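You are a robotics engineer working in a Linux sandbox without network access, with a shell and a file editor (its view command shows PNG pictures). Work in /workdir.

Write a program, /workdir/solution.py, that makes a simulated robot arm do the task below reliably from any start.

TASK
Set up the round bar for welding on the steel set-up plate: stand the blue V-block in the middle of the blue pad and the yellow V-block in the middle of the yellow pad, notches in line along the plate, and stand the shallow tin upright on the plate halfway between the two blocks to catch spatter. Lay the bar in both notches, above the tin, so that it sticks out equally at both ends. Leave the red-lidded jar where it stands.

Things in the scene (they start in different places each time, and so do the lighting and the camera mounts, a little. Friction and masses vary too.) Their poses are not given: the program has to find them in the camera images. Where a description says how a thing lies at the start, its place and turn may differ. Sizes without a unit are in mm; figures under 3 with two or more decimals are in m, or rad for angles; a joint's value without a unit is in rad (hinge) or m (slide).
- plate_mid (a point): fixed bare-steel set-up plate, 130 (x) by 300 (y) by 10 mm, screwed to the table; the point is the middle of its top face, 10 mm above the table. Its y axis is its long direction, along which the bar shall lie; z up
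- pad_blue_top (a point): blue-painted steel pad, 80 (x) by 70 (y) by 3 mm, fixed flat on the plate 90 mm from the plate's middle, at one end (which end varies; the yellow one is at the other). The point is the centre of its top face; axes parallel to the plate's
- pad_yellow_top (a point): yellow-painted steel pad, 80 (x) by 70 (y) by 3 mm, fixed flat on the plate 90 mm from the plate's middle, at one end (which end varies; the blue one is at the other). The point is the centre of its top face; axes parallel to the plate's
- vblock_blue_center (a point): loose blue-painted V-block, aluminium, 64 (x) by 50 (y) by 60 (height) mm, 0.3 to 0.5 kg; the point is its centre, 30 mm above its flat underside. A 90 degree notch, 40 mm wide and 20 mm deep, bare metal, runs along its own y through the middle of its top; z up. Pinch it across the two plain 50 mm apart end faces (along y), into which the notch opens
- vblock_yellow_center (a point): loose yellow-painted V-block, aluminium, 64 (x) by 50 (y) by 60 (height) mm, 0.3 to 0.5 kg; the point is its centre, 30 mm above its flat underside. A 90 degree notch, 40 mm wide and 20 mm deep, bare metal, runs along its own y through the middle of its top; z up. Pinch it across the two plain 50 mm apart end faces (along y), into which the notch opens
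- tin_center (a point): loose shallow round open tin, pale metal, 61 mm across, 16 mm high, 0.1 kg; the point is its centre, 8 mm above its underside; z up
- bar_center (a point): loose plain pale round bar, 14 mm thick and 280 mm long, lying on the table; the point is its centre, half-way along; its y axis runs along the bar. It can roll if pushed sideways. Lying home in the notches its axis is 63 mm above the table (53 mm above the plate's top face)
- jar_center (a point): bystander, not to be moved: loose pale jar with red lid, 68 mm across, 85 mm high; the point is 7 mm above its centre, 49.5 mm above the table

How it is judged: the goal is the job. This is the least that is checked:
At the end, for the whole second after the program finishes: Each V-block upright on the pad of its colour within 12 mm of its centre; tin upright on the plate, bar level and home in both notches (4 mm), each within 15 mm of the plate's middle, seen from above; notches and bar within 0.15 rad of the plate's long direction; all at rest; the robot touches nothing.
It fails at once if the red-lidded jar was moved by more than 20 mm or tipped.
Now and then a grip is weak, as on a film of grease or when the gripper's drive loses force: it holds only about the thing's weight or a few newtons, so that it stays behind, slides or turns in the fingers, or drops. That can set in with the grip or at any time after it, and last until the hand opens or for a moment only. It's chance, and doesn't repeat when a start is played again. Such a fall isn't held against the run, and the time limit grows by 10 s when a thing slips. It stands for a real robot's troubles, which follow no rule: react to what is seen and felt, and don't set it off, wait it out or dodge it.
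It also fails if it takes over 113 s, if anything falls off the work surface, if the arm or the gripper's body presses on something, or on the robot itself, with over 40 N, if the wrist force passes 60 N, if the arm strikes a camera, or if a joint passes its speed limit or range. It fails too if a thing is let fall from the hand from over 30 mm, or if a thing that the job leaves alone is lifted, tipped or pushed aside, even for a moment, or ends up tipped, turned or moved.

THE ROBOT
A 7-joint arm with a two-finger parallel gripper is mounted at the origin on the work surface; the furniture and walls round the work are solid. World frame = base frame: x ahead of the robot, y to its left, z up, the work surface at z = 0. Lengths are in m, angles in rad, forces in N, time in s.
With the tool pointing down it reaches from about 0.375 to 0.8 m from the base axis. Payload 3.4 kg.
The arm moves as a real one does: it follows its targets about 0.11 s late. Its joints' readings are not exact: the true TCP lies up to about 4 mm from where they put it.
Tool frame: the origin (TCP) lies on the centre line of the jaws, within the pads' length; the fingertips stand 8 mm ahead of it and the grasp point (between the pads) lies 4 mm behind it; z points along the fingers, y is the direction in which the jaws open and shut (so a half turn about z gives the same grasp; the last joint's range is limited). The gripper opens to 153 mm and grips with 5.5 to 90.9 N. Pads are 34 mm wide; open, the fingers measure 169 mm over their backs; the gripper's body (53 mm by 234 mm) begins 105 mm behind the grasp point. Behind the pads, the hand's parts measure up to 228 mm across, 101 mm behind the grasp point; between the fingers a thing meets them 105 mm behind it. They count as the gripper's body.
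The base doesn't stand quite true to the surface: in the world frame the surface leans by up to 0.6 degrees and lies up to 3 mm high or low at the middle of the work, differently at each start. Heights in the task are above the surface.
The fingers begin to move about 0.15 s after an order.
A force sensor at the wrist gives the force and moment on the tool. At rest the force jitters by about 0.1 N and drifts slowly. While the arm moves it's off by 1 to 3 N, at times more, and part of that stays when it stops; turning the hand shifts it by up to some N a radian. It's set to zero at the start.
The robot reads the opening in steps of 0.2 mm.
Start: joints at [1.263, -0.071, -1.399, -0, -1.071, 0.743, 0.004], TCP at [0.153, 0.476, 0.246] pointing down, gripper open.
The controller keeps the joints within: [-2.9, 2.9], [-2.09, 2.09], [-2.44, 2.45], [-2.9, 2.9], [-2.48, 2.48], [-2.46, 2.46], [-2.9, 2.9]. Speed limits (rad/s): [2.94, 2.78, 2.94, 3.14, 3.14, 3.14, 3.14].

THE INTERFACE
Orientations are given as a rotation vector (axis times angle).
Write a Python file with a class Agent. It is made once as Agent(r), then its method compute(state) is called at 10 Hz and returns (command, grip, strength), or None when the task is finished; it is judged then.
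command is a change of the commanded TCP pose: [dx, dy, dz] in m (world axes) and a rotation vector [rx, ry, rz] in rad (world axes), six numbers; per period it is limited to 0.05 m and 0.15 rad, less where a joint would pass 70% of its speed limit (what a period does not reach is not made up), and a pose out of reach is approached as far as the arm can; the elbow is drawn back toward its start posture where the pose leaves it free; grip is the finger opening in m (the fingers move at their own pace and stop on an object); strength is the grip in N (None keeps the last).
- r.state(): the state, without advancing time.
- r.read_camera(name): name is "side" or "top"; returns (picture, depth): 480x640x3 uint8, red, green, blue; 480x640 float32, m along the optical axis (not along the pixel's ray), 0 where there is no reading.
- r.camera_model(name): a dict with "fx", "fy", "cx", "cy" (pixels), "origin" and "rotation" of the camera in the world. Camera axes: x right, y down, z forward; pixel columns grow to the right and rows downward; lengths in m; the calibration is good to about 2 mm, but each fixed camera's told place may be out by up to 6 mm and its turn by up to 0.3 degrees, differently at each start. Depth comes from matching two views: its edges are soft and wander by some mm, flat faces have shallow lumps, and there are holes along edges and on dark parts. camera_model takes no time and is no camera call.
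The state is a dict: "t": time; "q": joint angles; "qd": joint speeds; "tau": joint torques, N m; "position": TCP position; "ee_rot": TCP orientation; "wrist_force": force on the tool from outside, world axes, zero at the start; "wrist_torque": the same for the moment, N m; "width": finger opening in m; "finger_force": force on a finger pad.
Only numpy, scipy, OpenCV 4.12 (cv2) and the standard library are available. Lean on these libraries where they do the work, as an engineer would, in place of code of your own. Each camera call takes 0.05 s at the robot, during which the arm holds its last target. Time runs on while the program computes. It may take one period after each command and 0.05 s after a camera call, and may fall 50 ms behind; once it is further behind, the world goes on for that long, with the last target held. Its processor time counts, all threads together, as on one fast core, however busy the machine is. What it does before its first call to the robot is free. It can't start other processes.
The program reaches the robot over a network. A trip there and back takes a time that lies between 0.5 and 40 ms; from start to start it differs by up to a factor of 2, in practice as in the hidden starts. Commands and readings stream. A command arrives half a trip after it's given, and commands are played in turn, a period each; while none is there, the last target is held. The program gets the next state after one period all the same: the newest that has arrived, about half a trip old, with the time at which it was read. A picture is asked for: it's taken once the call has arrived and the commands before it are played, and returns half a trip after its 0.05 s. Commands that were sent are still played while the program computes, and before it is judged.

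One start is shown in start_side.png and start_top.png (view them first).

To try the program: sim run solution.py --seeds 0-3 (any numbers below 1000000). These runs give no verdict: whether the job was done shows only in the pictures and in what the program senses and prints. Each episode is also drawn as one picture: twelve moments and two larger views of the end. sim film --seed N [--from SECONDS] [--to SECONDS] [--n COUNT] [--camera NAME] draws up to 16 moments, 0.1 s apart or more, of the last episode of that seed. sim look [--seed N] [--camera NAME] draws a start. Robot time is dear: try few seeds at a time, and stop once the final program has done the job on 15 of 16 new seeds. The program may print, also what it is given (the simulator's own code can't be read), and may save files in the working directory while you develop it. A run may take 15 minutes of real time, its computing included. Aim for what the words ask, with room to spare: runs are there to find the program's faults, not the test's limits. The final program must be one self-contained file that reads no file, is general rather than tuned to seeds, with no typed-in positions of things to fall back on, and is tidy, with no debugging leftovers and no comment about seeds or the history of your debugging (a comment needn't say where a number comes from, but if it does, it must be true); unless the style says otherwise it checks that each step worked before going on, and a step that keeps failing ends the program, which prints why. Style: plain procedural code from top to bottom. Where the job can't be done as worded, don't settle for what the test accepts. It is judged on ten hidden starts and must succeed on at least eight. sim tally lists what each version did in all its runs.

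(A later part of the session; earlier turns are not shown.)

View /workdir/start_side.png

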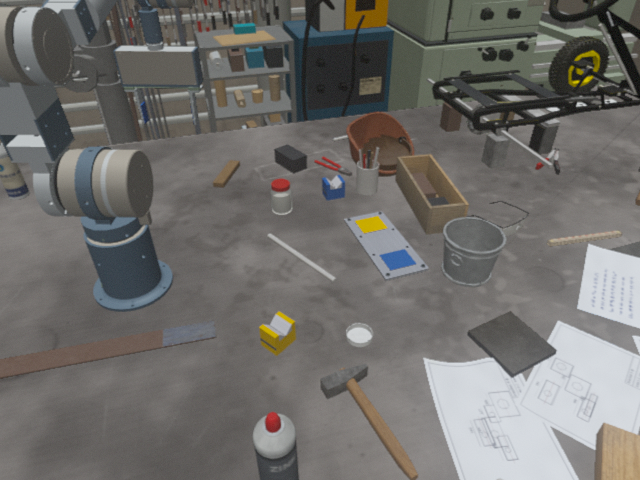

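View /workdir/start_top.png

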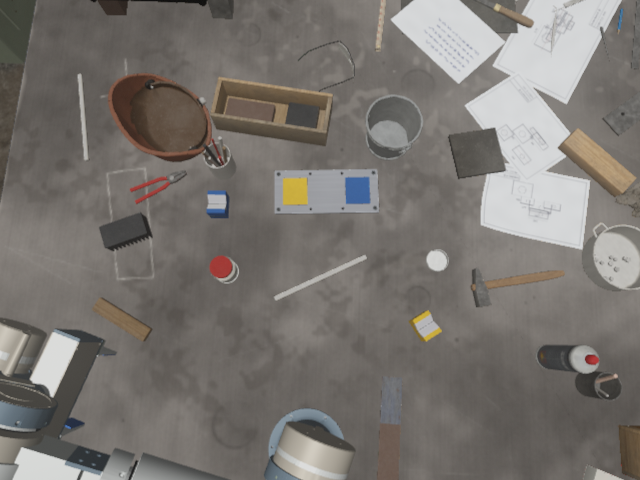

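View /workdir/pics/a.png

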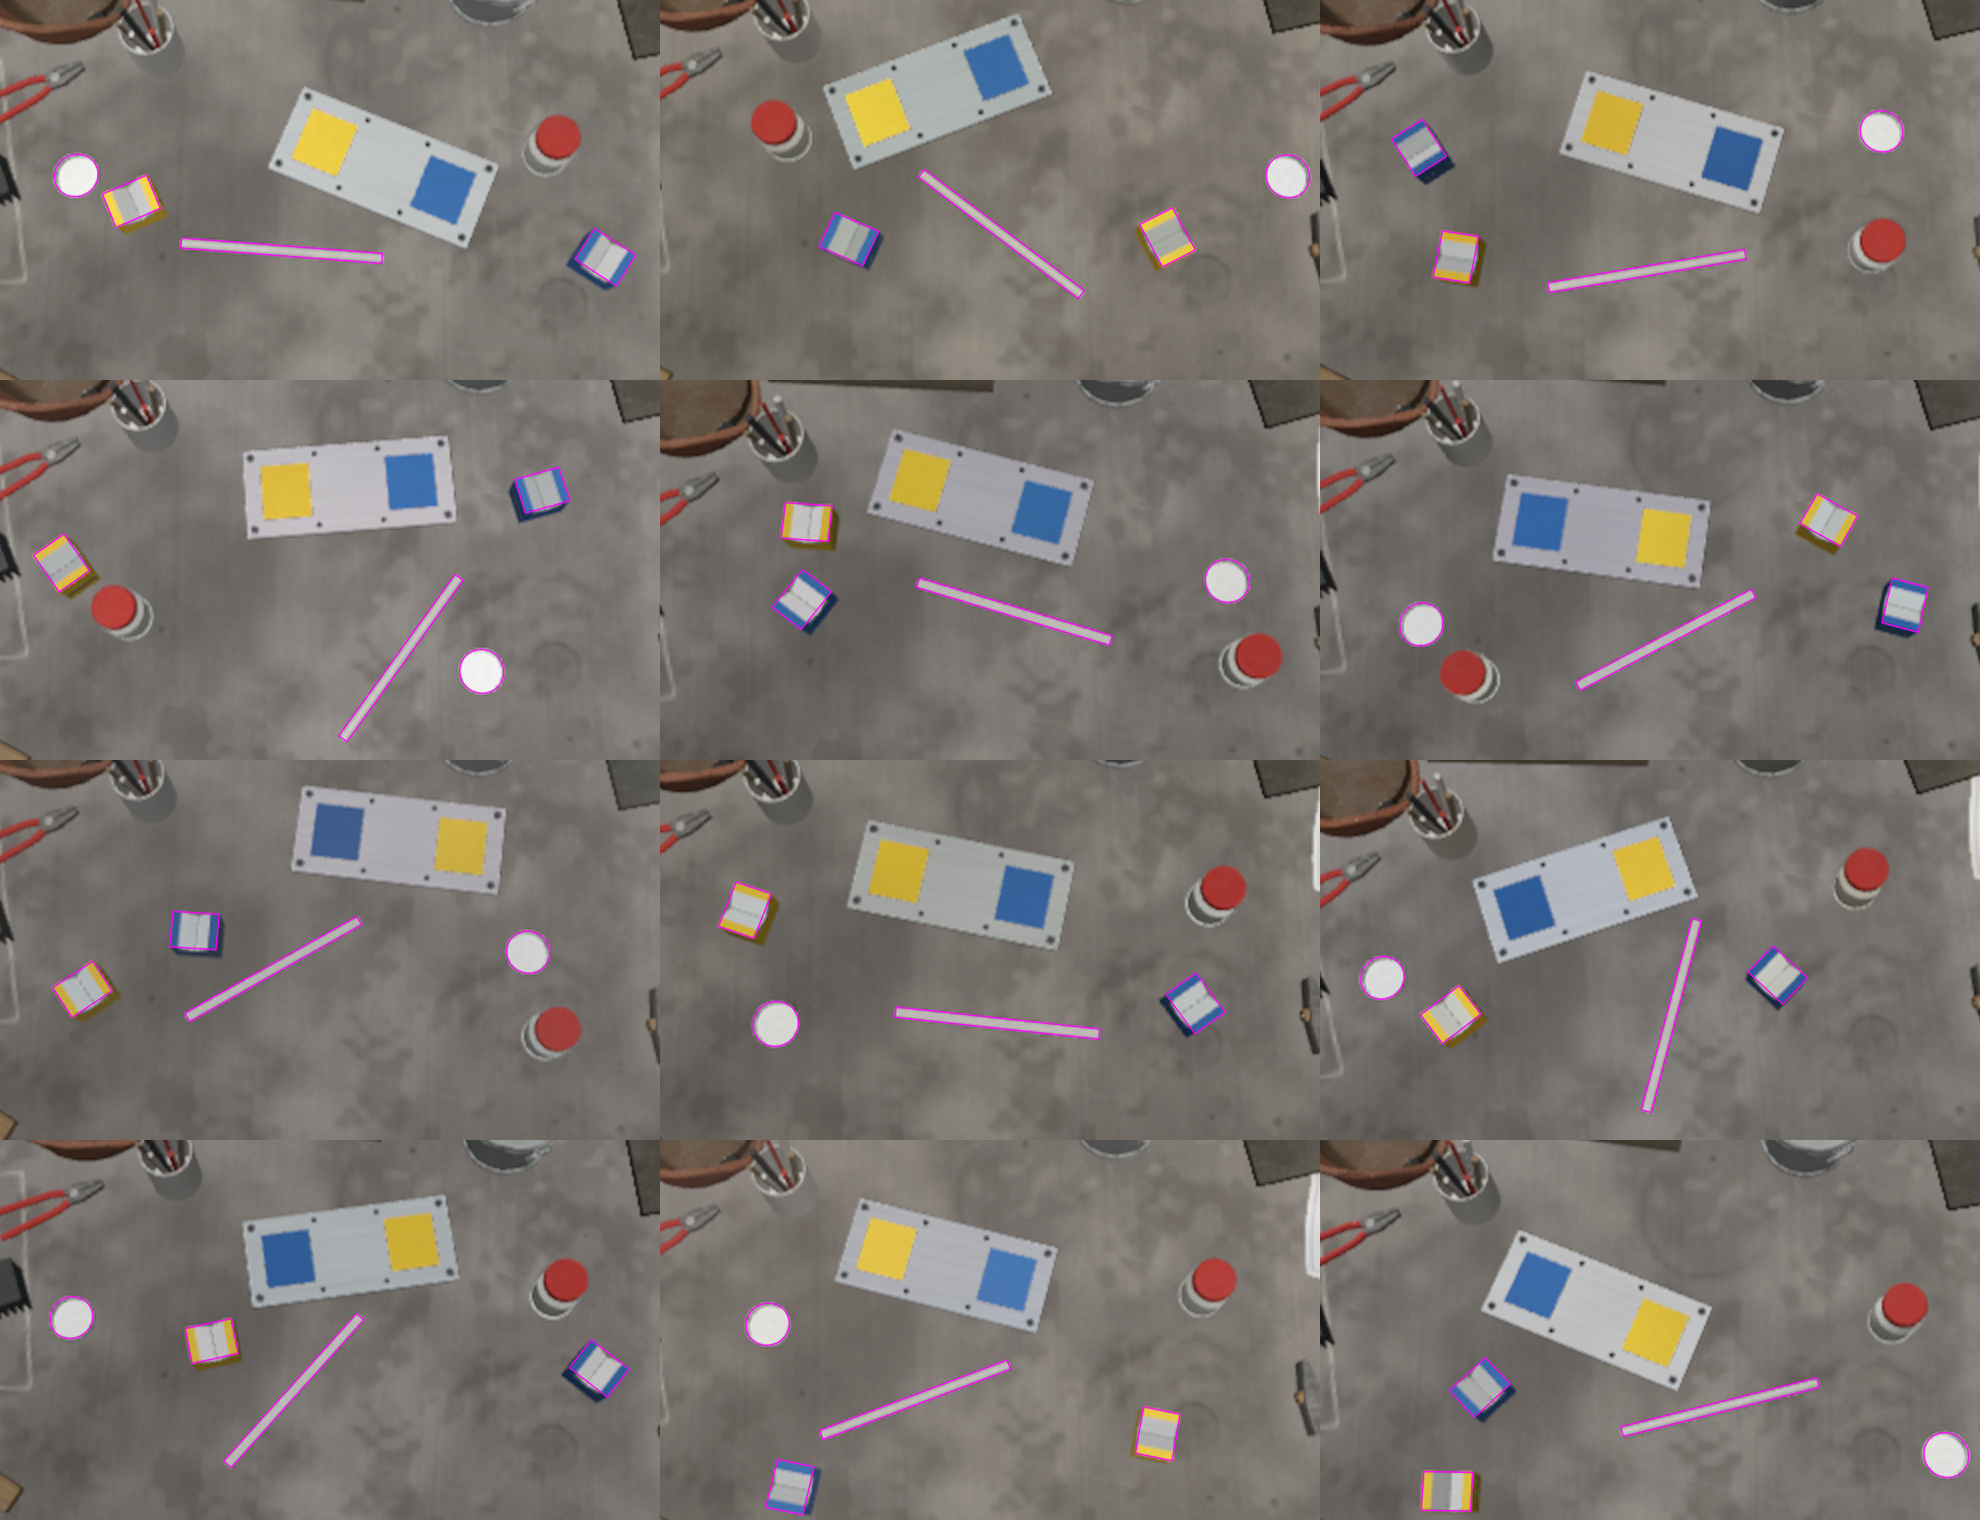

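```bash
cd /workdir; mkdir -p runs; cat > tail_dev.py <<'E'


import pickle as _p, time as _t
_A=Agent
class _R:
    def __init__(s,r): s.r=r; s.frames=[]
    def read_camera(s,n):
        f=s.r.read_camera(n); s.frames.append(f); return f
    def camera_model(s,n): s.m=s.r.camera_model(n); return s.m
_ft=find_things
def find_things(w,rgb,cloud):
    th=_ft(w,rgb,cloud)
    out=[]
    for n,t in th.items():
        g=goal_of(n,w.plate,th); d=(t.xy-g.xy)@frame(w.plate.yaw).T*1e3
        if np.hypot(*d)<60: out.append('%s(%.1f %.1f z%.0f a%.3f q%.2f)'%(n,*d,t.z*1e3,line_angle(t.yaw-g.yaw) if n!='tin' else 0,getattr(t,'misfit',0) or getattr(t,'score',0)))
    if out: print('     ',*out)
    return th
class Agent(_A):
    def __init__(s,r):
        s.R=_R(r); super().__init__(s.R); s.log=[]
    def compute(s,st):
        out=None
        try:
            out=super().compute(st)
            s.log.append((st,getattr(s.arm,'pose',None),s.arm.grip))
            return out
        finally:
            if out is None:
                fn='/workdir/runs/%d.pkl'%(_t.time()*1000%1e8); print(fn,'offset',np.round(getattr(s.arm,'offset',np.zeros(3))*1e3,1))
                _p.dump((s.R.frames,s.R.m,s.log),open(fn,'wb'))
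E
cat solution.py tail_dev.py > dev.py; sim run dev.py --seeds 0-1
```

```text
seed 0: ran (5.88 s, 0.41 s of it while the program computed)
  peaks (forces smoothed over 0.04 s; joint_speed as a share of its limit): {'wrist_N': 5.0, 'joint_speed': 0.36}
  printed:
    Stopped: the arm does not reach the pose it is sent to.
    /workdir/runs/17779288.pkl offset [0. 0. 0.]
seed 1: ran (60.36 s, 1.12 s of it while the program computed)
  peaks (forces smoothed over 0.04 s; joint_speed as a share of its limit): {'wrist_N': 26.02, 'joint_speed': 0.45}
  printed:
          bar(16.9 4.8 z0 a-0.659 q0.75)
          blue(0.0 -2.8 z13 a-0.011 q0.26)
    12.9 s: blue set down, 2.8 mm from its place
          blue(0.0 -2.8 z13 a-0.011 q0.26) yellow(2.3 -3.0 z13 a-0.019 q0.16)
    27.4 s: yellow set down, 3.8 mm from its place
          blue(-0.0 -2.8 z13 a-0.009 q0.25) yellow(2.3 -3.0 z13 a-0.017 q0.16) tin(2.0 0.4 z10 a0.000 q216.44)
    44.0 s: tin set down, 2.0 mm from its place
          blue(-0.0 -2.8 z13 a-0.005 q0.39) yellow(3.4 -2.7 z13 a-0.025 q0.31) tin(-1.0 -0.8 z10 a0.000 q175.90) bar(0.7 -2.2 z56 a-0.003 q0.30)
    58.8 s: bar set down, 2.4 mm from its place
    Done: blocks, tin and bar are all seen in place.
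    /workdir/runs/17804291.pkl offset [-3.1  3.8  3.1]
seed 0 drawn, picture: /workdir/pics/film_16_0.png
seed 1 drawn, picture: /workdir/pics/film_16_1.png
2 run
```

```bash
cd /workdir; cat > tr.py <<'E'
import pickle,sys,numpy as np
np.set_printoptions(precision=3,suppress=True,linewidth=220)
fr,m,log=pickle.load(open(sys.argv[1],'rb')); a,b=map(float,sys.argv[2:4])
for st,p,g in log:
    if a<=st['t']<=b: print('%.1f'%st['t'],'cmd',(p[:3]*1e3).round(1),p[3:].round(2),'pos',(st['position']*1e3).round(1),'F',st['wrist_force'].round(1),'w %.1f/%.0f ff %.1f qd %.2f'%(st['width']*1e3,g*1e3,st['finger_force'],abs(st['qd']).max()),st['q'].round(2) if len(sys.argv)>4 else '')
E
python3 tr.py runs/17779288.pkl 0 6 q; python3 tr.py runs/17804291.pkl 1 13
```

View /workdir/pics/film_16_1.png

```text
0.0 cmd [160.9 473.5 245.9] [2.83 0.  ] pos [153.3 475.8 246.3] F [0. 0. 0.] w 152.8/78 ff 0.0 qd 0.00 [ 1.26 -0.07 -1.4   0.   -1.07  0.74  0.  ]
0.6 cmd [183.8 466.8 244.8] [2.82 0.  ] pos [153.8 475.8 246.5] F [-0.8  0.6 -0.9] w 152.8/78 ff 0.0 qd 0.07 [ 1.26 -0.07 -1.4   0.   -1.07  0.74  0.  ]
0.7 cmd [221.2 453.4 242.8] [2.81 0.  ] pos [159.7 474.1 248.4] F [-2.5  1.1  0.5] w 150.4/78 ff 0.0 qd 0.25 [ 1.25 -0.07 -1.39  0.   -1.07  0.75 -0.01]
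0.8 cmd [271.6 430.  240.2] [2.79 0.  ] pos [178.9 469.  249.5] F [-4.3  0.6  2. ] w 132.4/78 ff 0.0 qd 0.56 [ 1.21 -0.07 -1.39  0.   -1.07  0.75 -0.05]
0.9 cmd [325.7 396.7 237.1] [2.77 0.  ] pos [212.4 457.5 248. ] F [-2.1  0.6 -0.6] w 110.6/78 ff 0.0 qd 0.84 [ 1.14 -0.06 -1.39  0.   -1.07  0.75 -0.11]
1.0 cmd [375.5 357.2 234.1] [2.76 0.  ] pos [255.4 438.  245.1] F [-1.7 -0.  -1.2] w 88.6/78 ff 0.0 qd 0.99 [ 1.05 -0.05 -1.38  0.   -1.06  0.75 -0.18]
1.1 cmd [419.4 311.3 231.2] [2.74 0.  ] pos [299.3 412.3 242.2] F [ 0.2  2.8 -0.1] w 79.2/78 ff 0.0 qd 1.00 [ 0.95 -0.04 -1.38  0.   -1.06  0.75 -0.26]
1.2 cmd [457.6 260.6 228.2] [2.72 0.  ] pos [339.9 382.1 239.9] F [ 1.4  0.5 -1. ] w 78.2/78 ff 0.0 qd 0.98 [ 0.85 -0.04 -1.38  0.   -1.05  0.74 -0.34]
1.3 cmd [489.6 205.7 225.3] [2.7 0. ] pos [375.9 347.3 237.6] F [-0.1  1.  -0.2] w 78.0/78 ff 0.0 qd 0.98 [ 0.75 -0.04 -1.39  0.   -1.05  0.74 -0.42]
1.4 cmd [515.  147.4 222.4] [2.68 0.  ] pos [407.3 308.3 234.7] F [ 0.6  3.  -1.2] w 78.0/78 ff 0.0 qd 0.98 [ 0.65 -0.04 -1.4   0.   -1.05  0.73 -0.5 ]
1.5 cmd [533.4  86.6 219.5] [2.67 0.  ] pos [433.6 265.8 232. ] F [ 1.   0.4 -0.6] w 78.0/78 ff 0.0 qd 0.98 [ 0.55 -0.05 -1.41  0.   -1.06  0.73 -0.58]
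1.6 cmd [543.9  23.9 216.7] [2.65 0.  ] pos [454.7 220.4 229.5] F [-0.   0.5  0.1] w 78.0/78 ff 0.0 qd 0.99 [ 0.46 -0.06 -1.42  0.   -1.06  0.72 -0.66]
1.7 cmd [547.  -39.6 213.8] [2.63 0.  ] pos [470.4 172.9 227. ] F [ 2.  -0.7  0.3] w 78.0/78 ff 0.0 qd 0.99 [ 0.36 -0.07 -1.44  0.   -1.06  0.71 -0.74]
1.8 cmd [ 542.9 -103.   211. ] [2.62 0.  ] pos [480.1 123.9 224.5] F [ 0.5  2.4 -1. ] w 78.0/78 ff 0.0 qd 1.00 [ 0.26 -0.09 -1.45  0.   -1.07  0.7  -0.83]
1.9 cmd [ 531.7 -165.5  208.2] [2.6 0. ] pos [483.7  74.  222. ] F [ 1.8 -0.3  0. ] w 78.0/78 ff 0.0 qd 1.01 [ 0.16 -0.1  -1.48  0.   -1.08  0.69 -0.91]
2.0 cmd [ 513.5 -226.4  205.5] [2.58 0.  ] pos [481.7  24.  219.5] F [ 2.3 -1.3 -0.3] w 78.0/78 ff 0.0 qd 1.03 [ 0.05 -0.12 -1.5   0.   -1.09  0.68 -0.99]
2.1 cmd [ 491.9 -277.6  203.1] [2.57 0.  ] pos [474.  -25.5 217.1] F [ 1.4 -0.9 -0.5] w 78.0/78 ff 0.0 qd 1.04 [-0.05 -0.15 -1.52  0.   -1.1   0.67 -1.08]
2.2 cmd [ 473.3 -312.7  201.4] [2.56 0.  ] pos [460.9 -73.7 214.7] F [ 0.1 -0.2 -0.7] w 78.0/78 ff 0.0 qd 1.06 [-0.15 -0.17 -1.55  0.   -1.11  0.66 -1.17]
2.3 cmd [ 461.3 -333.3  200.3] [2.55 0.  ] pos [ 442.7 -119.6  212.3] F [ 0.2 -0.4  0.9] w 78.0/78 ff 0.0 qd 1.01 [-0.26 -0.19 -1.57  0.   -1.12  0.65 -1.26]
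2.4 cmd [ 457.3 -340.2  200. ] [2.55 0.  ] pos [ 423.4 -157.2  210.3] F [-1.3 -2.  -0.7] w 78.0/78 ff 0.0 qd 0.78 [-0.35 -0.21 -1.59 -0.   -1.12  0.64 -1.33]
2.5 cmd [ 457.3 -340.2  200. ] [2.55 0.  ] pos [ 409.1 -181.8  209. ] F [-1.1 -1.9 -0.1] w 78.0/78 ff 0.0 qd 0.44 [-0.41 -0.22 -1.6  -0.   -1.13  0.63 -1.39]
2.6 cmd [ 457.3 -340.2  200. ] [2.55 0.  ] pos [ 402.8 -192.5  208.5] F [-0.6 -1.8  0.2] w 78.0/78 ff 0.0 qd 0.13 [-0.44 -0.23 -1.6  -0.   -1.13  0.63 -1.41]
2.7 cmd [ 457.3 -340.2  200. ] [2.55 0.  ] pos [ 402.4 -193.5  208.4] F [ 0.1 -0.2 -0.3] w 78.0/78 ff 0.0 qd 0.03 [-0.44 -0.23 -1.61 -0.   -1.13  0.63 -1.42]
2.8 cmd [ 457.3 -340.2  200. ] [2.55 0.  ] pos [ 404.4 -194.5  208.2] F [-1.2  6.2 -0.7] w 78.0/78 ff 0.0 qd 0.37 [-0.44 -0.22 -1.6   0.   -1.13  0.63 -1.43]
2.9 cmd [ 457.3 -340.2  200. ] [2.55 0.  ] pos [ 416.4 -219.8  207. ] F [ 1.8 -2.9  0.4] w 78.0/78 ff 0.0 qd 0.70 [-0.48 -0.16 -1.55  0.   -1.09  0.65 -1.47]
3.0 cmd [ 457.3 -340.2  200. ] [2.55 0.  ] pos [ 422.3 -237.8  205.1] F [ 1.5 -2.5  0.3] w 78.0/78 ff 0.0 qd 0.17 [-0.51 -0.12 -1.52  0.   -1.08  0.66 -1.49]
3.1 cmd [ 457.3 -340.2  200. ] [2.55 0.  ] pos [ 420.6 -238.4  204.1] F [ 0.3  0.  -0.3] w 78.0/78 ff 0.0 qd 0.08 [-0.51 -0.11 -1.52  0.   -1.08  0.66 -1.49]
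3.2 cmd [ 457.3 -340.2  200. ] [2.55 0.  ] pos [ 419.2 -237.1  204.2] F [-0.2  0.1 -0.6] w 78.0/78 ff 0.0 qd 0.05 [-0.51 -0.12 -1.53  0.   -1.08  0.66 -1.5 ]
3.3 cmd [ 457.3 -340.2  200. ] [2.55 0.  ] pos [ 419.5 -237.1  204.9] F [0.4 0.  0.2] w 78.0/78 ff 0.0 qd 0.01 [-0.51 -0.12 -1.53  0.   -1.08  0.66 -1.5 ]
3.4 cmd [ 457.3 -340.2  200. ] [2.55 0.  ] pos [ 421.1 -240.1  205.4] F [-2.1  4.2 -0. ] w 78.0/78 ff 0.0 qd 0.32 [-0.52 -0.12 -1.52  0.   -1.07  0.67 -1.5 ]
3.5 cmd [ 457.3 -340.2  200. ] [2.55 0.  ] pos [ 432.7 -266.9  204.8] F [ 1.4 -2.3  0.1] w 78.0/78 ff 0.0 qd 0.72 [-0.55 -0.05 -1.47  0.   -1.04  0.69 -1.53]
3.6 cmd [ 457.3 -340.2  200. ] [2.55 0.  ] pos [ 438.9 -285.6  203.2] F [ 1.3 -3.8 -0.1] w 78.0/78 ff 0.0 qd 0.18 [-0.57 -0.01 -1.43  0.   -1.03  0.69 -1.55]
3.7 cmd [ 457.3 -340.2  200. ] [2.55 0.  ] pos [ 437.3 -285.7  201.7] F [-0.1 -0.3 -0.5] w 78.0/78 ff 0.0 qd 0.08 [-0.58 -0.   -1.43  0.   -1.03  0.7  -1.55]
3.8 cmd [ 457.3 -340.2  200. ] [2.55 0.  ] pos [ 435.9 -283.9  201.5] F [-0.   0.2 -0.2] w 78.0/78 ff 0.0 qd 0.04 [-0.57 -0.01 -1.43  0.   -1.02  0.7  -1.55]
3.9 cmd [ 457.3 -340.2  200. ] [2.55 0.  ] pos [ 437.3 -286.4  202.3] F [-1.5  5.1 -0.4] w 78.0/78 ff 0.0 qd 0.32 [-0.58 -0.01 -1.43  0.   -1.02  0.7  -1.56]
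4.0 cmd [ 457.3 -340.2  200. ] [2.55 0.  ] pos [ 449.5 -312.9  202.6] F [ 1.1 -2.2 -0.4] w 78.0/78 ff 0.0 qd 0.75 [-0.61  0.06 -1.37  0.   -0.98  0.73 -1.59]
4.1 cmd [ 457.3 -340.2  200. ] [2.55 0.  ] pos [ 456.8 -331.9  201.4] F [ 1.4 -3.2  0.9] w 78.0/78 ff 0.0 qd 0.19 [-0.63  0.11 -1.32  0.   -0.97  0.73 -1.6 ]
4.2 cmd [ 457.3 -340.2  200. ] [2.55 0.  ] pos [ 455.  -332.   199.8] F [-0.1 -0.8 -0.4] w 78.0/78 ff 0.0 qd 0.09 [-0.63  0.11 -1.32  0.   -0.97  0.74 -1.6 ]
4.3 cmd [ 457.3 -340.2  200. ] [2.55 0.  ] pos [ 453.4 -330.2  199.2] F [ 0.2  0.  -0.3] w 78.0/78 ff 0.0 qd 0.03 [-0.63  0.1  -1.33  0.   -0.97  0.74 -1.6 ]
4.4 cmd [ 457.3 -340.2  200. ] [2.55 0.  ] pos [ 454.1 -330.8  200. ] F [-0.7  1.2 -0.3] w 78.0/78 ff 0.0 qd 0.09 [-0.63  0.1  -1.33  0.   -0.97  0.74 -1.61]
4.5 cmd [ 457.3 -340.2  200. ] [2.55 0.  ] pos [ 457.8 -337.3  200.8] F [ 0.4  0.3 -0.5] w 78.0/78 ff 0.0 qd 0.20 [-0.63  0.12 -1.31  0.   -0.96  0.75 -1.61]
4.6 cmd [ 457.3 -340.2  200. ] [2.55 0.  ] pos [ 460.1 -342.3  200.6] F [ 0.9 -0.6 -0.2] w 78.0/78 ff 0.0 qd 0.06 [-0.64  0.13 -1.3   0.   -0.96  0.75 -1.61]
1.1 cmd [429.9 255.7 207.4] [2.73 0.  ] pos [330.7 371.6 224.3] F [-0.9  1.   0.7] w 78.2/78 ff 0.0 qd 1.01 
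1.2 cmd [448.2 221.9 203.3] [2.72 0.  ] pos [364.4 334.9 218.6] F [-0.9  0.3 -1. ] w 78.0/78 ff 0.0 qd 1.00 
1.3 cmd [458.  201.  200.8] [2.72 0.  ] pos [392.7 294.9 213. ] F [1.8 0.2 0.4] w 78.0/78 ff 0.0 qd 0.94 
1.4 cmd [461.1 194.  200. ] [2.71 0.  ] pos [412.9 258.7 208.2] F [ 2.6 -1.   0.4] w 78.0/78 ff 0.0 qd 0.71 
1.5 cmd [461.1 194.  200. ] [2.71 0.  ] pos [424.5 233.8 205. ] F [ 1.6 -1.8  0.2] w 78.0/78 ff 0.0 qd 0.40 
1.6 cmd [461.1 194.  200. ] [2.71 0.  ] pos [429.4 222.9 203.7] F [ 0.5 -1.1 -0.7] w 78.0/78 ff 0.0 qd 0.12 
1.7 cmd [461.1 194.  200. ] [2.71 0.  ] pos [430.  222.3 203.7] F [-0.  -0.2 -0.1] w 78.0/78 ff 0.0 qd 0.03 
1.8 cmd [461.1 194.  200. ] [2.71 0.  ] pos [431.2 222.3 203.5] F [-4.3  3.4  0.7] w 78.0/78 ff 0.0 qd 0.40 
1.9 cmd [461.1 194.  200. ] [2.71 0.  ] pos [449.3 208.3 201. ] F [1.1 0.1 1.4] w 78.0/78 ff 0.0 qd 0.47 
2.0 cmd [461.1 194.  200. ] [2.71 0.  ] pos [460.3 196.4 198.3] F [ 1.4 -1.7 -0.1] w 78.0/78 ff 0.0 qd 0.12 
2.1 cmd [461.1 194.  197. ] [2.71 0.  ] pos [460.5 194.9 197.7] F [ 0.4  0.1 -0.4] w 78.0/78 ff 0.0 qd 0.02 
2.2 cmd [461.1 194.  188.1] [2.71 0.  ] pos [459.9 195.6 197.9] F [-0.   0.4 -0.1] w 78.0/78 ff 0.0 qd 0.02 
2.3 cmd [461.1 194.  173.2] [2.71 0.  ] pos [460.2 196.  196.2] F [0.4 0.2 1. ] w 78.0/78 ff 0.0 qd 0.09 
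2.4 cmd [461.1 194.  152.3] [2.71 0.  ] pos [461.2 196.4 189.5] F [0.3 0.5 1.5] w 78.0/78 ff 0.0 qd 0.19 
2.5 cmd [461.1 194.  128.4] [2.71 0.  ] pos [461.2 196.3 175.3] F [0.6 0.3 0.6] w 78.0/78 ff 0.0 qd 0.30 
2.6 cmd [461.1 194.  104.6] [2.71 0.  ] pos [460.6 195.7 154.7] F [0.4 1.  0.4] w 78.0/78 ff 0.0 qd 0.37 
2.7 cmd [461.1 194.   80.7] [2.71 0.  ] pos [459.7 195.2 130.8] F [ 0.  -0.8  0.9] w 78.0/78 ff 0.0 qd 0.38 
2.8 cmd [461.1 194.   59.8] [2.71 0.  ] pos [458.9 194.9 106.4] F [-0.1  0.4  1.7] w 78.0/78 ff 0.0 qd 0.35 
2.9 cmd [461.1 194.   44.9] [2.71 0.  ] pos [458.5 194.7  82.6] F [-0.5  0.6  0. ] w 78.0/78 ff 0.0 qd 0.30 
3.0 cmd [461.1 194.   36. ] [2.71 0.  ] pos [458.1 194.5  61. ] F [-0.7  0.  -1.1] w 78.0/78 ff 0.0 qd 0.23 
3.1 cmd [461.1 194.   33. ] [2.71 0.  ] pos [458.1 194.3  44.9] F [-0.3 -0.1 -1.7] w 78.0/78 ff 0.0 qd 0.16 
3.2 cmd [461.1 194.   33. ] [2.71 0.  ] pos [459.  194.4  35.4] F [-0.  0. -1.] w 78.0/0 ff 0.0 qd 0.08 
3.3 cmd [461.1 194.   33. ] [2.71 0.  ] pos [460.  194.8  31.9] F [ 0.2  0.3 -0.7] w 78.0/0 ff 0.0 qd 0.03 
3.4 cmd [461.1 194.   33. ] [2.71 0.  ] pos [460.9 195.1  31.7] F [-0.  -0.1 -0.1] w 75.4/0 ff 0.0 qd 0.01 
3.5 cmd [461.1 194.   33. ] [2.71 0.  ] pos [461.2 195.2  31.8] F [0.  0.2 0.1] w 57.4/0 ff 0.0 qd 0.00 
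3.6 cmd [461.1 194.   33. ] [2.71 0.  ] pos [461.4 195.3  31.8] F [0.5 0.1 0.3] w 50.0/0 ff 34.9 qd 0.00 
3.7 cmd [461.1 194.   34. ] [2.71 0.  ] pos [461.4 195.4  31.8] F [0.6 0.1 2.3] w 50.0/0 ff 34.9 qd 0.00 
3.8 cmd [461.1 194.   37. ] [2.71 0.  ] pos [461.4 195.3  31.8] F [0.8 0.4 1. ] w 50.0/0 ff 34.9 qd 0.00 
3.9 cmd [461.1 194.   42. ] [2.71 0.  ] pos [460.9 195.2  32. ] F [ 0.2  0.2 -4.5] w 50.0/0 ff 34.9 qd 0.03 
4.0 cmd [461.1 194.   49. ] [2.71 0.  ] pos [459.4 194.5  33.3] F [-0.5  0.3 -5. ] w 50.0/0 ff 34.9 qd 0.05 
4.1 cmd [461.1 194.   57. ] [2.71 0.  ] pos [459.  194.4  37.8] F [-0.2  0.  -4.8] w 50.0/0 ff 34.9 qd 0.07 
4.2 cmd [461.1 194.   64. ] [2.71 0.  ] pos [460.  194.7  45.2] F [-0.2 -0.2 -4.4] w 50.0/0 ff 34.9 qd 0.10 
4.3 cmd [461.1 194.   69. ] [2.71 0.  ] pos [460.8 195.1  53.8] F [ 0.1  0.3 -4.3] w 50.0/0 ff 34.9 qd 0.10 
4.4 cmd [461.1 194.   72. ] [2.71 0.  ] pos [461.4 195.3  61.4] F [ 0.1  0.4 -3.3] w 50.0/0 ff 34.9 qd 0.08 
4.5 cmd [461.1 194.   73. ] [2.71 0.  ] pos [461.4 195.3  66.8] F [ 0.   0.2 -3.5] w 50.0/0 ff 34.9 qd 0.06 
4.6 cmd [463.2 192.3  73. ] [2.71 0.  ] pos [461.  195.2  69.7] F [ 0.1 -0.1 -3.5] w 50.0/0 ff 34.9 qd 0.03 
4.7 cmd [469.4 187.3  73. ] [2.69 0.  ] pos [460.7 194.9  70.8] F [-0.3  0.3 -4.5] w 50.0/0 ff 34.9 qd 0.02 
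4.8 cmd [479.8 179.   73. ] [2.66 0.  ] pos [461.6 193.4  71.1] F [-0.9  0.4 -4.4] w 50.0/0 ff 34.9 qd 0.07 
4.9 cmd [494.4 167.3  73. ] [2.61 0.  ] pos [466.8 189.1  71. ] F [-0.9  0.5 -4.1] w 50.0/0 ff 34.9 qd 0.17 
5.0 cmd [511.1 153.9  73. ] [2.56 0.  ] pos [476.8 181.5  70.9] F [-1.7 -0.1 -3.1] w 50.0/0 ff 34.9 qd 0.26 
5.1 cmd [527.7 140.6  73. ] [2.51 0.  ] pos [491.  170.4  70.8] F [-1.4  1.3 -4.1] w 50.0/0 ff 34.9 qd 0.33 
5.2 cmd [544.4 127.2  73. ] [2.45 0.  ] pos [507.6 157.1  70.6] F [-0.   0.  -3.2] w 50.0/0 ff 34.9 qd 0.35 
5.3 cmd [561.  113.9  73. ] [2.4 0. ] pos [524.5 143.3  70.3] F [-0.8 -0.8 -4.8] w 50.0/0 ff 34.9 qd 0.36 
5.4 cmd [577.7 100.5  73. ] [2.35 0.  ] pos [541.1 129.7  70. ] F [-0.8 -0.8 -5.5] w 50.0/0 ff 34.9 qd 0.38 
5.5 cmd [594.4  87.1  73. ] [2.3 0. ] pos [557.6 116.2  69.7] F [-0.3  0.3 -3.9] w 50.0/0 ff 34.9 qd 0.40 
5.6 cmd [611.   73.8  73. ] [2.24 0.  ] pos [574.2 102.8  69.5] F [ 0.5  0.4 -4.6] w 50.0/0 ff 34.9 qd 0.42 
5.7 cmd [627.7  60.4  73. ] [2.19 0.  ] pos [590.8  89.4  69.3] F [-0.2  0.3 -5.1] w 50.0/0 ff 34.9 qd 0.45 
5.8 cmd [644.3  47.1  73. ] [2.14 0.  ] pos [607.4  75.9  69. ] F [-0.1  0.5 -4.9] w 50.0/0 ff 34.9 qd 0.47 
5.9 cmd [661.   33.7  73. ] [2.09 0.  ] pos [624.   62.5  68.8] F [-0.6  0.  -4.5] w 50.0/0 ff 34.9 qd 0.50 
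6.0 cmd [677.7  20.4  73. ] [2.03 0.  ] pos [640.6  49.1  68.5] F [-2.1 -1.1 -4.6] w 50.0/0 ff 34.9 qd 0.52 
6.1 cmd [692.2   8.7  73. ] [1.99 0.  ] pos [657.2  35.7  68.3] F [ 0.7 -0.7 -3.7] w 50.0/0 ff 34.9 qd 0.55 
6.2 cmd [702.6   0.3  73. ] [1.95 0.  ] pos [673.7  22.4  68.1] F [-0.1  0.1 -3.8] w 50.0/0 ff 34.9 qd 0.56 
6.3 cmd [708.9  -4.7  73. ] [1.94 0.  ] pos [689.   10.1  67.8] F [ 0.4 -0.6 -4.1] w 50.0/0 ff 34.9 qd 0.50 
6.4 cmd [711.   -6.4  73. ] [1.93 0.  ] pos [700.8   0.5  67.6] F [-0.2 -0.4 -4.5] w 50.0/0 ff 34.9 qd 0.36 
6.5 cmd [711.   -6.4  73. ] [1.93 0.  ] pos [708.   -5.3  67.4] F [ 0.5 -1.1 -4.8] w 50.0/0 ff 34.9 qd 0.18 
6.6 cmd [711.   -6.4  72.5] [1.93 0.  ] pos [710.3  -7.   67.4] F [-0.1 -0.4 -4.1] w 50.0/0 ff 34.9 qd 0.04 
6.7 cmd [711.   -6.4  71.1] [1.93 0.  ] pos [709.9  -6.8  67.5] F [-0.8 -0.3 -4.1] w 50.0/0 ff 34.9 qd 0.01 
6.8 cmd [711.   -6.4  68.8] [1.93 0.  ] pos [709.6  -6.2  67.5] F [-0.8  0.1 -4.1] w 50.0/0 ff 34.9 qd 0.01 
6.9 cmd [711.   -6.4  65.5] [1.93 0.  ] pos [709.6  -5.7  67.1] F [-0.6  0.3 -4.1] w 50.0/0 ff 34.9 qd 0.03 
7.0 cmd [711.   -6.4  62.2] [1.93 0.  ] pos [710.4  -5.6  65.7] F [-0.4 -0.  -3.8] w 50.0/0 ff 34.9 qd 0.04 
7.1 cmd [711.   -6.4  59.9] [1.93 0.  ] pos [710.5  -5.6  62.5] F [-0.6 -0.  -3.7] w 50.0/0 ff 34.9 qd 0.04 
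7.2 cmd [711.   -6.4  58.5] [1.93 0.  ] pos [710.1  -5.5  58.4] F [-1.1  0.2 -4.8] w 50.0/0 ff 34.9 qd 0.04 
7.3 cmd [711.   -6.4  58. ] [1.93 0.  ] pos [709.7  -5.4  55.2] F [-0.5 -0.5 -4.6] w 50.0/0 ff 34.9 qd 0.03 
7.4 cmd [711.   -6.4  57. ] [1.93 0.  ] pos [709.8  -5.4  53.6] F [-0.7 -0.2 -4.2] w 50.0/0 ff 34.9 qd 0.02 
7.5 cmd [711.   -6.4  56. ] [1.93 0.  ] pos [710.2  -5.4  53.3] F [-0.7  0.  -4. ] w 50.0/0 ff 34.9 qd 0.01 
7.6 cmd [711.   -6.4  55. ] [1.93 0.  ] pos [710.6  -5.4  52.9] F [-0.7 -0.1 -3.8] w 50.0/0 ff 34.9 qd 0.01 
7.7 cmd [711.   -6.4  54. ] [1.93 0.  ] pos [710.6  -5.4  51.9] F [-0.5 -0.5 -3.8] w 50.0/0 ff 34.9 qd 0.01 
7.8 cmd [711.   -6.4  53. ] [1.93 0.  ] pos [710.4  -5.4  50.6] F [-0.6 -0.4 -3.8] w 50.0/0 ff 34.9 qd 0.01 
7.9 cmd [711.   -6.4  52. ] [1.93 0.  ] pos [710.3  -5.4  49.4] F [-0.5 -0.  -4.2] w 50.0/0 ff 34.9 qd 0.02 
8.0 cmd [711.   -6.4  51. ] [1.93 0.  ] pos [710.3  -5.4  48.4] F [-0.5 -0.2 -3.8] w 50.0/0 ff 34.9 qd 0.01 
8.1 cmd [711.   -6.4  50. ] [1.93 0.  ] pos [710.4  -5.4  47.5] F [-0.6  0.  -3.8] w 50.0/0 ff 34.9 qd 0.01 
8.2 cmd [711.   -6.4  49. ] [1.93 0.  ] pos [710.4  -5.4  46.5] F [-0.3  0.  -4.1] w 50.0/0 ff 34.9 qd 0.01 
8.3 cmd [711.   -6.4  48. ] [1.93 0.  ] pos [710.4  -5.4  45.5] F [-0.9  0.1 -3.9] w 50.0/0 ff 34.9 qd 0.01 
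8.4 cmd [711.   -6.4  47. ] [1.93 0.  ] pos [710.3  -5.4  44.5] F [-0.7 -0.1 -3.8] w 50.0/0 ff 34.9 qd 0.01 
8.5 cmd [711.   -6.4  46. ] [1.93 0.  ] pos [710.3  -5.4  43.5] F [-0.5  0.1 -4.3] w 50.0/0 ff 34.9 qd 0.01 
8.6 cmd [711.   -6.4  47.5] [1.93 0.  ] pos [710.5  -5.4  43. ] F [-2.4  0.2  6.9] w 50.0/0 ff 34.9 qd 0.00 
8.7 cmd [711.   -6.4  47.5] [1.93 0.  ] pos [710.8  -5.4  43. ] F [-2.2  0.1  6.2] w 50.0/70 ff 34.9 qd 0.00 
8.8 cmd [711.   -6.4  47.5] [1.93 0.  ] pos [710.8  -5.4  43. ] F [-2.4 -0.   5.1] w 50.0/70 ff 34.9 qd 0.00 
8.9 cmd [711.   -6.4  47.5] [1.93 0.  ] pos [710.9  -5.4  43. ] F [-0.9  0.1 -0.3] w 52.4/70 ff 0.0 qd 0.01 
9.0 cmd [711.   -6.4  47.5] [1.93 0.  ] pos [710.9  -5.4  43. ] F [-0.7  0.   0.1] w 66.6/70 ff 0.0 qd 0.01 
9.1 cmd [711.   -6.4  47.5] [1.93 0.  ] pos [710.6  -5.3  42.9] F [-0.5 -0.2  0. ] w 69.6/70 ff 0.0 qd 0.01 
9.2 cmd [711.   -6.4  50.6] [1.93 0.  ] pos [710.4  -5.4  42.7] F [-0.4 -0.2  0.2] w 70.0/70 ff 0.0 qd 0.01 
9.3 cmd [711.   -6.4  59.6] [1.93 0.  ] pos [710.3  -5.3  42.8] F [-0.5  0.1  0. ] w 70.0/70 ff 0.0 qd 0.01 
9.4 cmd [711.   -6.4  74.7] [1.93 0.  ] pos [709.9  -5.3  44.3] F [-1.  -0.2 -0.9] w 70.0/70 ff 0.0 qd 0.07 
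9.5 cmd [711.   -6.4  95.9] [1.93 0.  ] pos [708.8  -5.4  51.3] F [-0.8  0.3 -1.6] w 70.0/70 ff 0.0 qd 0.14 
9.6 cmd [711.   -6.4 120.1] [1.93 0.  ] pos [709.1  -5.4  65.9] F [-0.8  1.   0.1] w 70.0/70 ff 0.0 qd 0.22 
9.7 cmd [711.   -6.4 144.2] [1.93 0.  ] pos [710.1  -5.5  87. ] F [ 0.1 -0.7 -0.3] w 70.0/70 ff 0.0 qd 0.29 
9.8 cmd [711.   -6.4 168.4] [1.93 0.  ] pos [711.2  -5.5 111.9] F [-0.3 -0.8  1.2] w 70.0/70 ff 0.0 qd 0.33 
9.9 cmd [711.   -6.4 192.6] [1.93 0.  ] pos [711.9  -5.5 137.1] F [-0.1 -0.5  0.5] w 70.0/70 ff 0.0 qd 0.36 
10.0 cmd [700.   35.7 202.2] [1.97 0.  ] pos [711.8  -5.5 161.5] F [-0.2  0.6 -0.5] w 70.0/70 ff 0.0 qd 0.39 
10.1 cmd [679.5  95.  205.4] [2.03 0.  ] pos [712.1  -3.2 184.8] F [ 1.7 -4.4  1.3] w 70.0/70 ff 0.0 qd 0.25 
10.2 cmd [653.6 152.1 208.7] [2.1 0. ] pos [707.1  22.9 200.1] F [ 0.8 -2.4  4. ] w 70.0/70 ff 0.0 qd 0.57 
10.3 cmd [622.6 206.7 212. ] [2.16 0.  ] pos [691.1  69.4 205. ] F [ 2.5 -2.   1.4] w 70.0/70 ff 0.0 qd 0.74 
10.4 cmd [586.1 257.6 215.5] [2.23 0.  ] pos [668.9 118.  206. ] F [ 1.  -0.1 -0.1] w 70.0/70 ff 0.0 qd 0.74 
10.5 cmd [544.8 304.8 219. ] [2.3 0. ] pos [644.2 162.9 208.1] F [ 2.  -0.8 -0.2] w 70.0/70 ff 0.0 qd 0.73 
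10.6 cmd [498.8 347.5 222.5] [2.37 0.  ] pos [616.3 204.5 211.5] F [ 0.8  1.4 -0.4] w 70.0/70 ff 0.0 qd 0.73 
10.7 cmd [448.6 385.  226.2] [2.44 0.  ] pos [584.4 242.8 214.9] F [-0.5 -1.3  0.8] w 70.0/70 ff 0.0 qd 0.74 
10.8 cmd [394.6 416.7 230. ] [2.51 0.  ] pos [548.6 277.6 218.1] F [ 0.4  3.3 -1. ] w 70.0/70 ff 0.0 qd 0.76 
10.9 cmd [337.4 442.4 233.9] [2.59 0.  ] pos [509.3 308.5 221.4] F [-0.8  0.3 -0.6] w 70.0/70 ff 0.0 qd 0.77 
11.0 cmd [277.5 460.8 237.9] [2.67 0.  ] pos [466.8 334.9 224.8] F [ 0.7 -0.1  1.3] w 70.0/70 ff 0.0 qd 0.79 
11.1 cmd [223.7 471.3 241.5] [2.74 0.  ] pos [421.7 356.4 228.3] F [-2.   0.1  2.2] w 70.0/70 ff 0.0 qd 0.80 
11.2 cmd [184.7 474.9 244.1] [2.79 0.  ] pos [374.4 372.5 232. ] F [-0.4  1.2  0.7] w 70.0/70 ff 0.0 qd 0.83 
11.3 cmd [161.2 475.6 245.8] [2.82 0.  ] pos [326.3 383.  235.6] F [-0.9  2.6  0.6] w 70.0/70 ff 0.0 qd 0.80 
11.4 cmd [153.3 475.8 246.3] [2.83 0.  ] pos [284.6 388.  238.9] F [-2.4  0.4  0.9] w 70.0/70 ff 0.0 qd 0.62 
11.5 cmd [153.3 475.8 246.3] [2.83 0.  ] pos [257.  389.4 241.3] F [-2.6  0.5 -0.5] w 70.0/70 ff 0.0 qd 0.36 
11.6 cmd [153.3 475.8 246.3] [2.83 0.  ] pos [245.2 389.9 242.4] F [-1.9  0.3  0.4] w 70.0/70 ff 0.0 qd 0.09 
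11.7 cmd [153.3 475.8 246.3] [2.83 0.  ] pos [244.2 390.  241.6] F [-0.4 -0.2 -0.1] w 70.0/70 ff 0.0 qd 0.04 
11.8 cmd [153.3 475.8 246.3] [2.83 0.  ] pos [242.8 391.1 239.9] F [ 4.6 -3.5 -0.8] w 70.0/70 ff 0.0 qd 0.52 
11.9 cmd [153.3 475.8 246.3] [2.83 0.  ] pos [223.4 410.2 240.4] F [-2.5  2.7  1.5] w 70.0/70 ff 0.0 qd 0.62 
12.0 cmd [153.3 475.8 246.3] [2.83 0.  ] pos [209.4 423.9 241.7] F [-1.5  1.3  0.2] w 70.0/70 ff 0.0 qd 0.14 
12.1 cmd [153.3 475.8 246.3] [2.83 0.  ] pos [207.9 423.9 241.7] F [ 0.1  0.2 -0.4] w 70.0/70 ff 0.0 qd 0.04 
12.2 cmd [153.3 475.8 246.3] [2.83 0.  ] pos [206.6 424.1 241.6] F [ 3.6 -3.5  0.2] w 70.0/70 ff 0.0 qd 0.47 
12.3 cmd [153.3 475.8 246.3] [2.83 0.  ] pos [187.5 443.4 244.1] F [-1.3  1.6 -0.7] w 70.0/70 ff 0.0 qd 0.58 
12.4 cmd [153.3 475.8 246.3] [2.83 0.  ] pos [173.4 457.1 246.3] F [-1.7  1.9  0. ] w 70.0/70 ff 0.0 qd 0.14 
12.5 cmd [153.3 475.8 246.3] [2.83 0.  ] pos [171.8 457.4 246.2] F [-0.6  0.4  0.3] w 70.0/70 ff 0.0 qd 0.03 
12.6 cmd [153.3 475.8 246.3] [2.83 0.  ] pos [171.5 457.  245.7] F [ 2.4 -1.6 -0.2] w 70.0/70 ff 0.0 qd 0.23 
12.7 cmd [153.3 475.8 246.3] [2.83 0.  ] pos [161.6 467.7 246.9] F [-0.9  0.6  0.8] w 70.0/70 ff 0.0 qd 0.30 
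12.8 cmd [153.3 475.8 246.3] [2.83 0.  ] pos [153.6 476.6 248.3] F [-1.4  1.2  0.5] w 70.0/70 ff 0.0 qd 0.08 
12.9 cmd [160.7 473.2 245.9] [2.82 0.  ] pos [152.5 476.8 248.2] F [0.2 0.1 0. ] w 70.0/78 ff 0.0 qd 0.03
```

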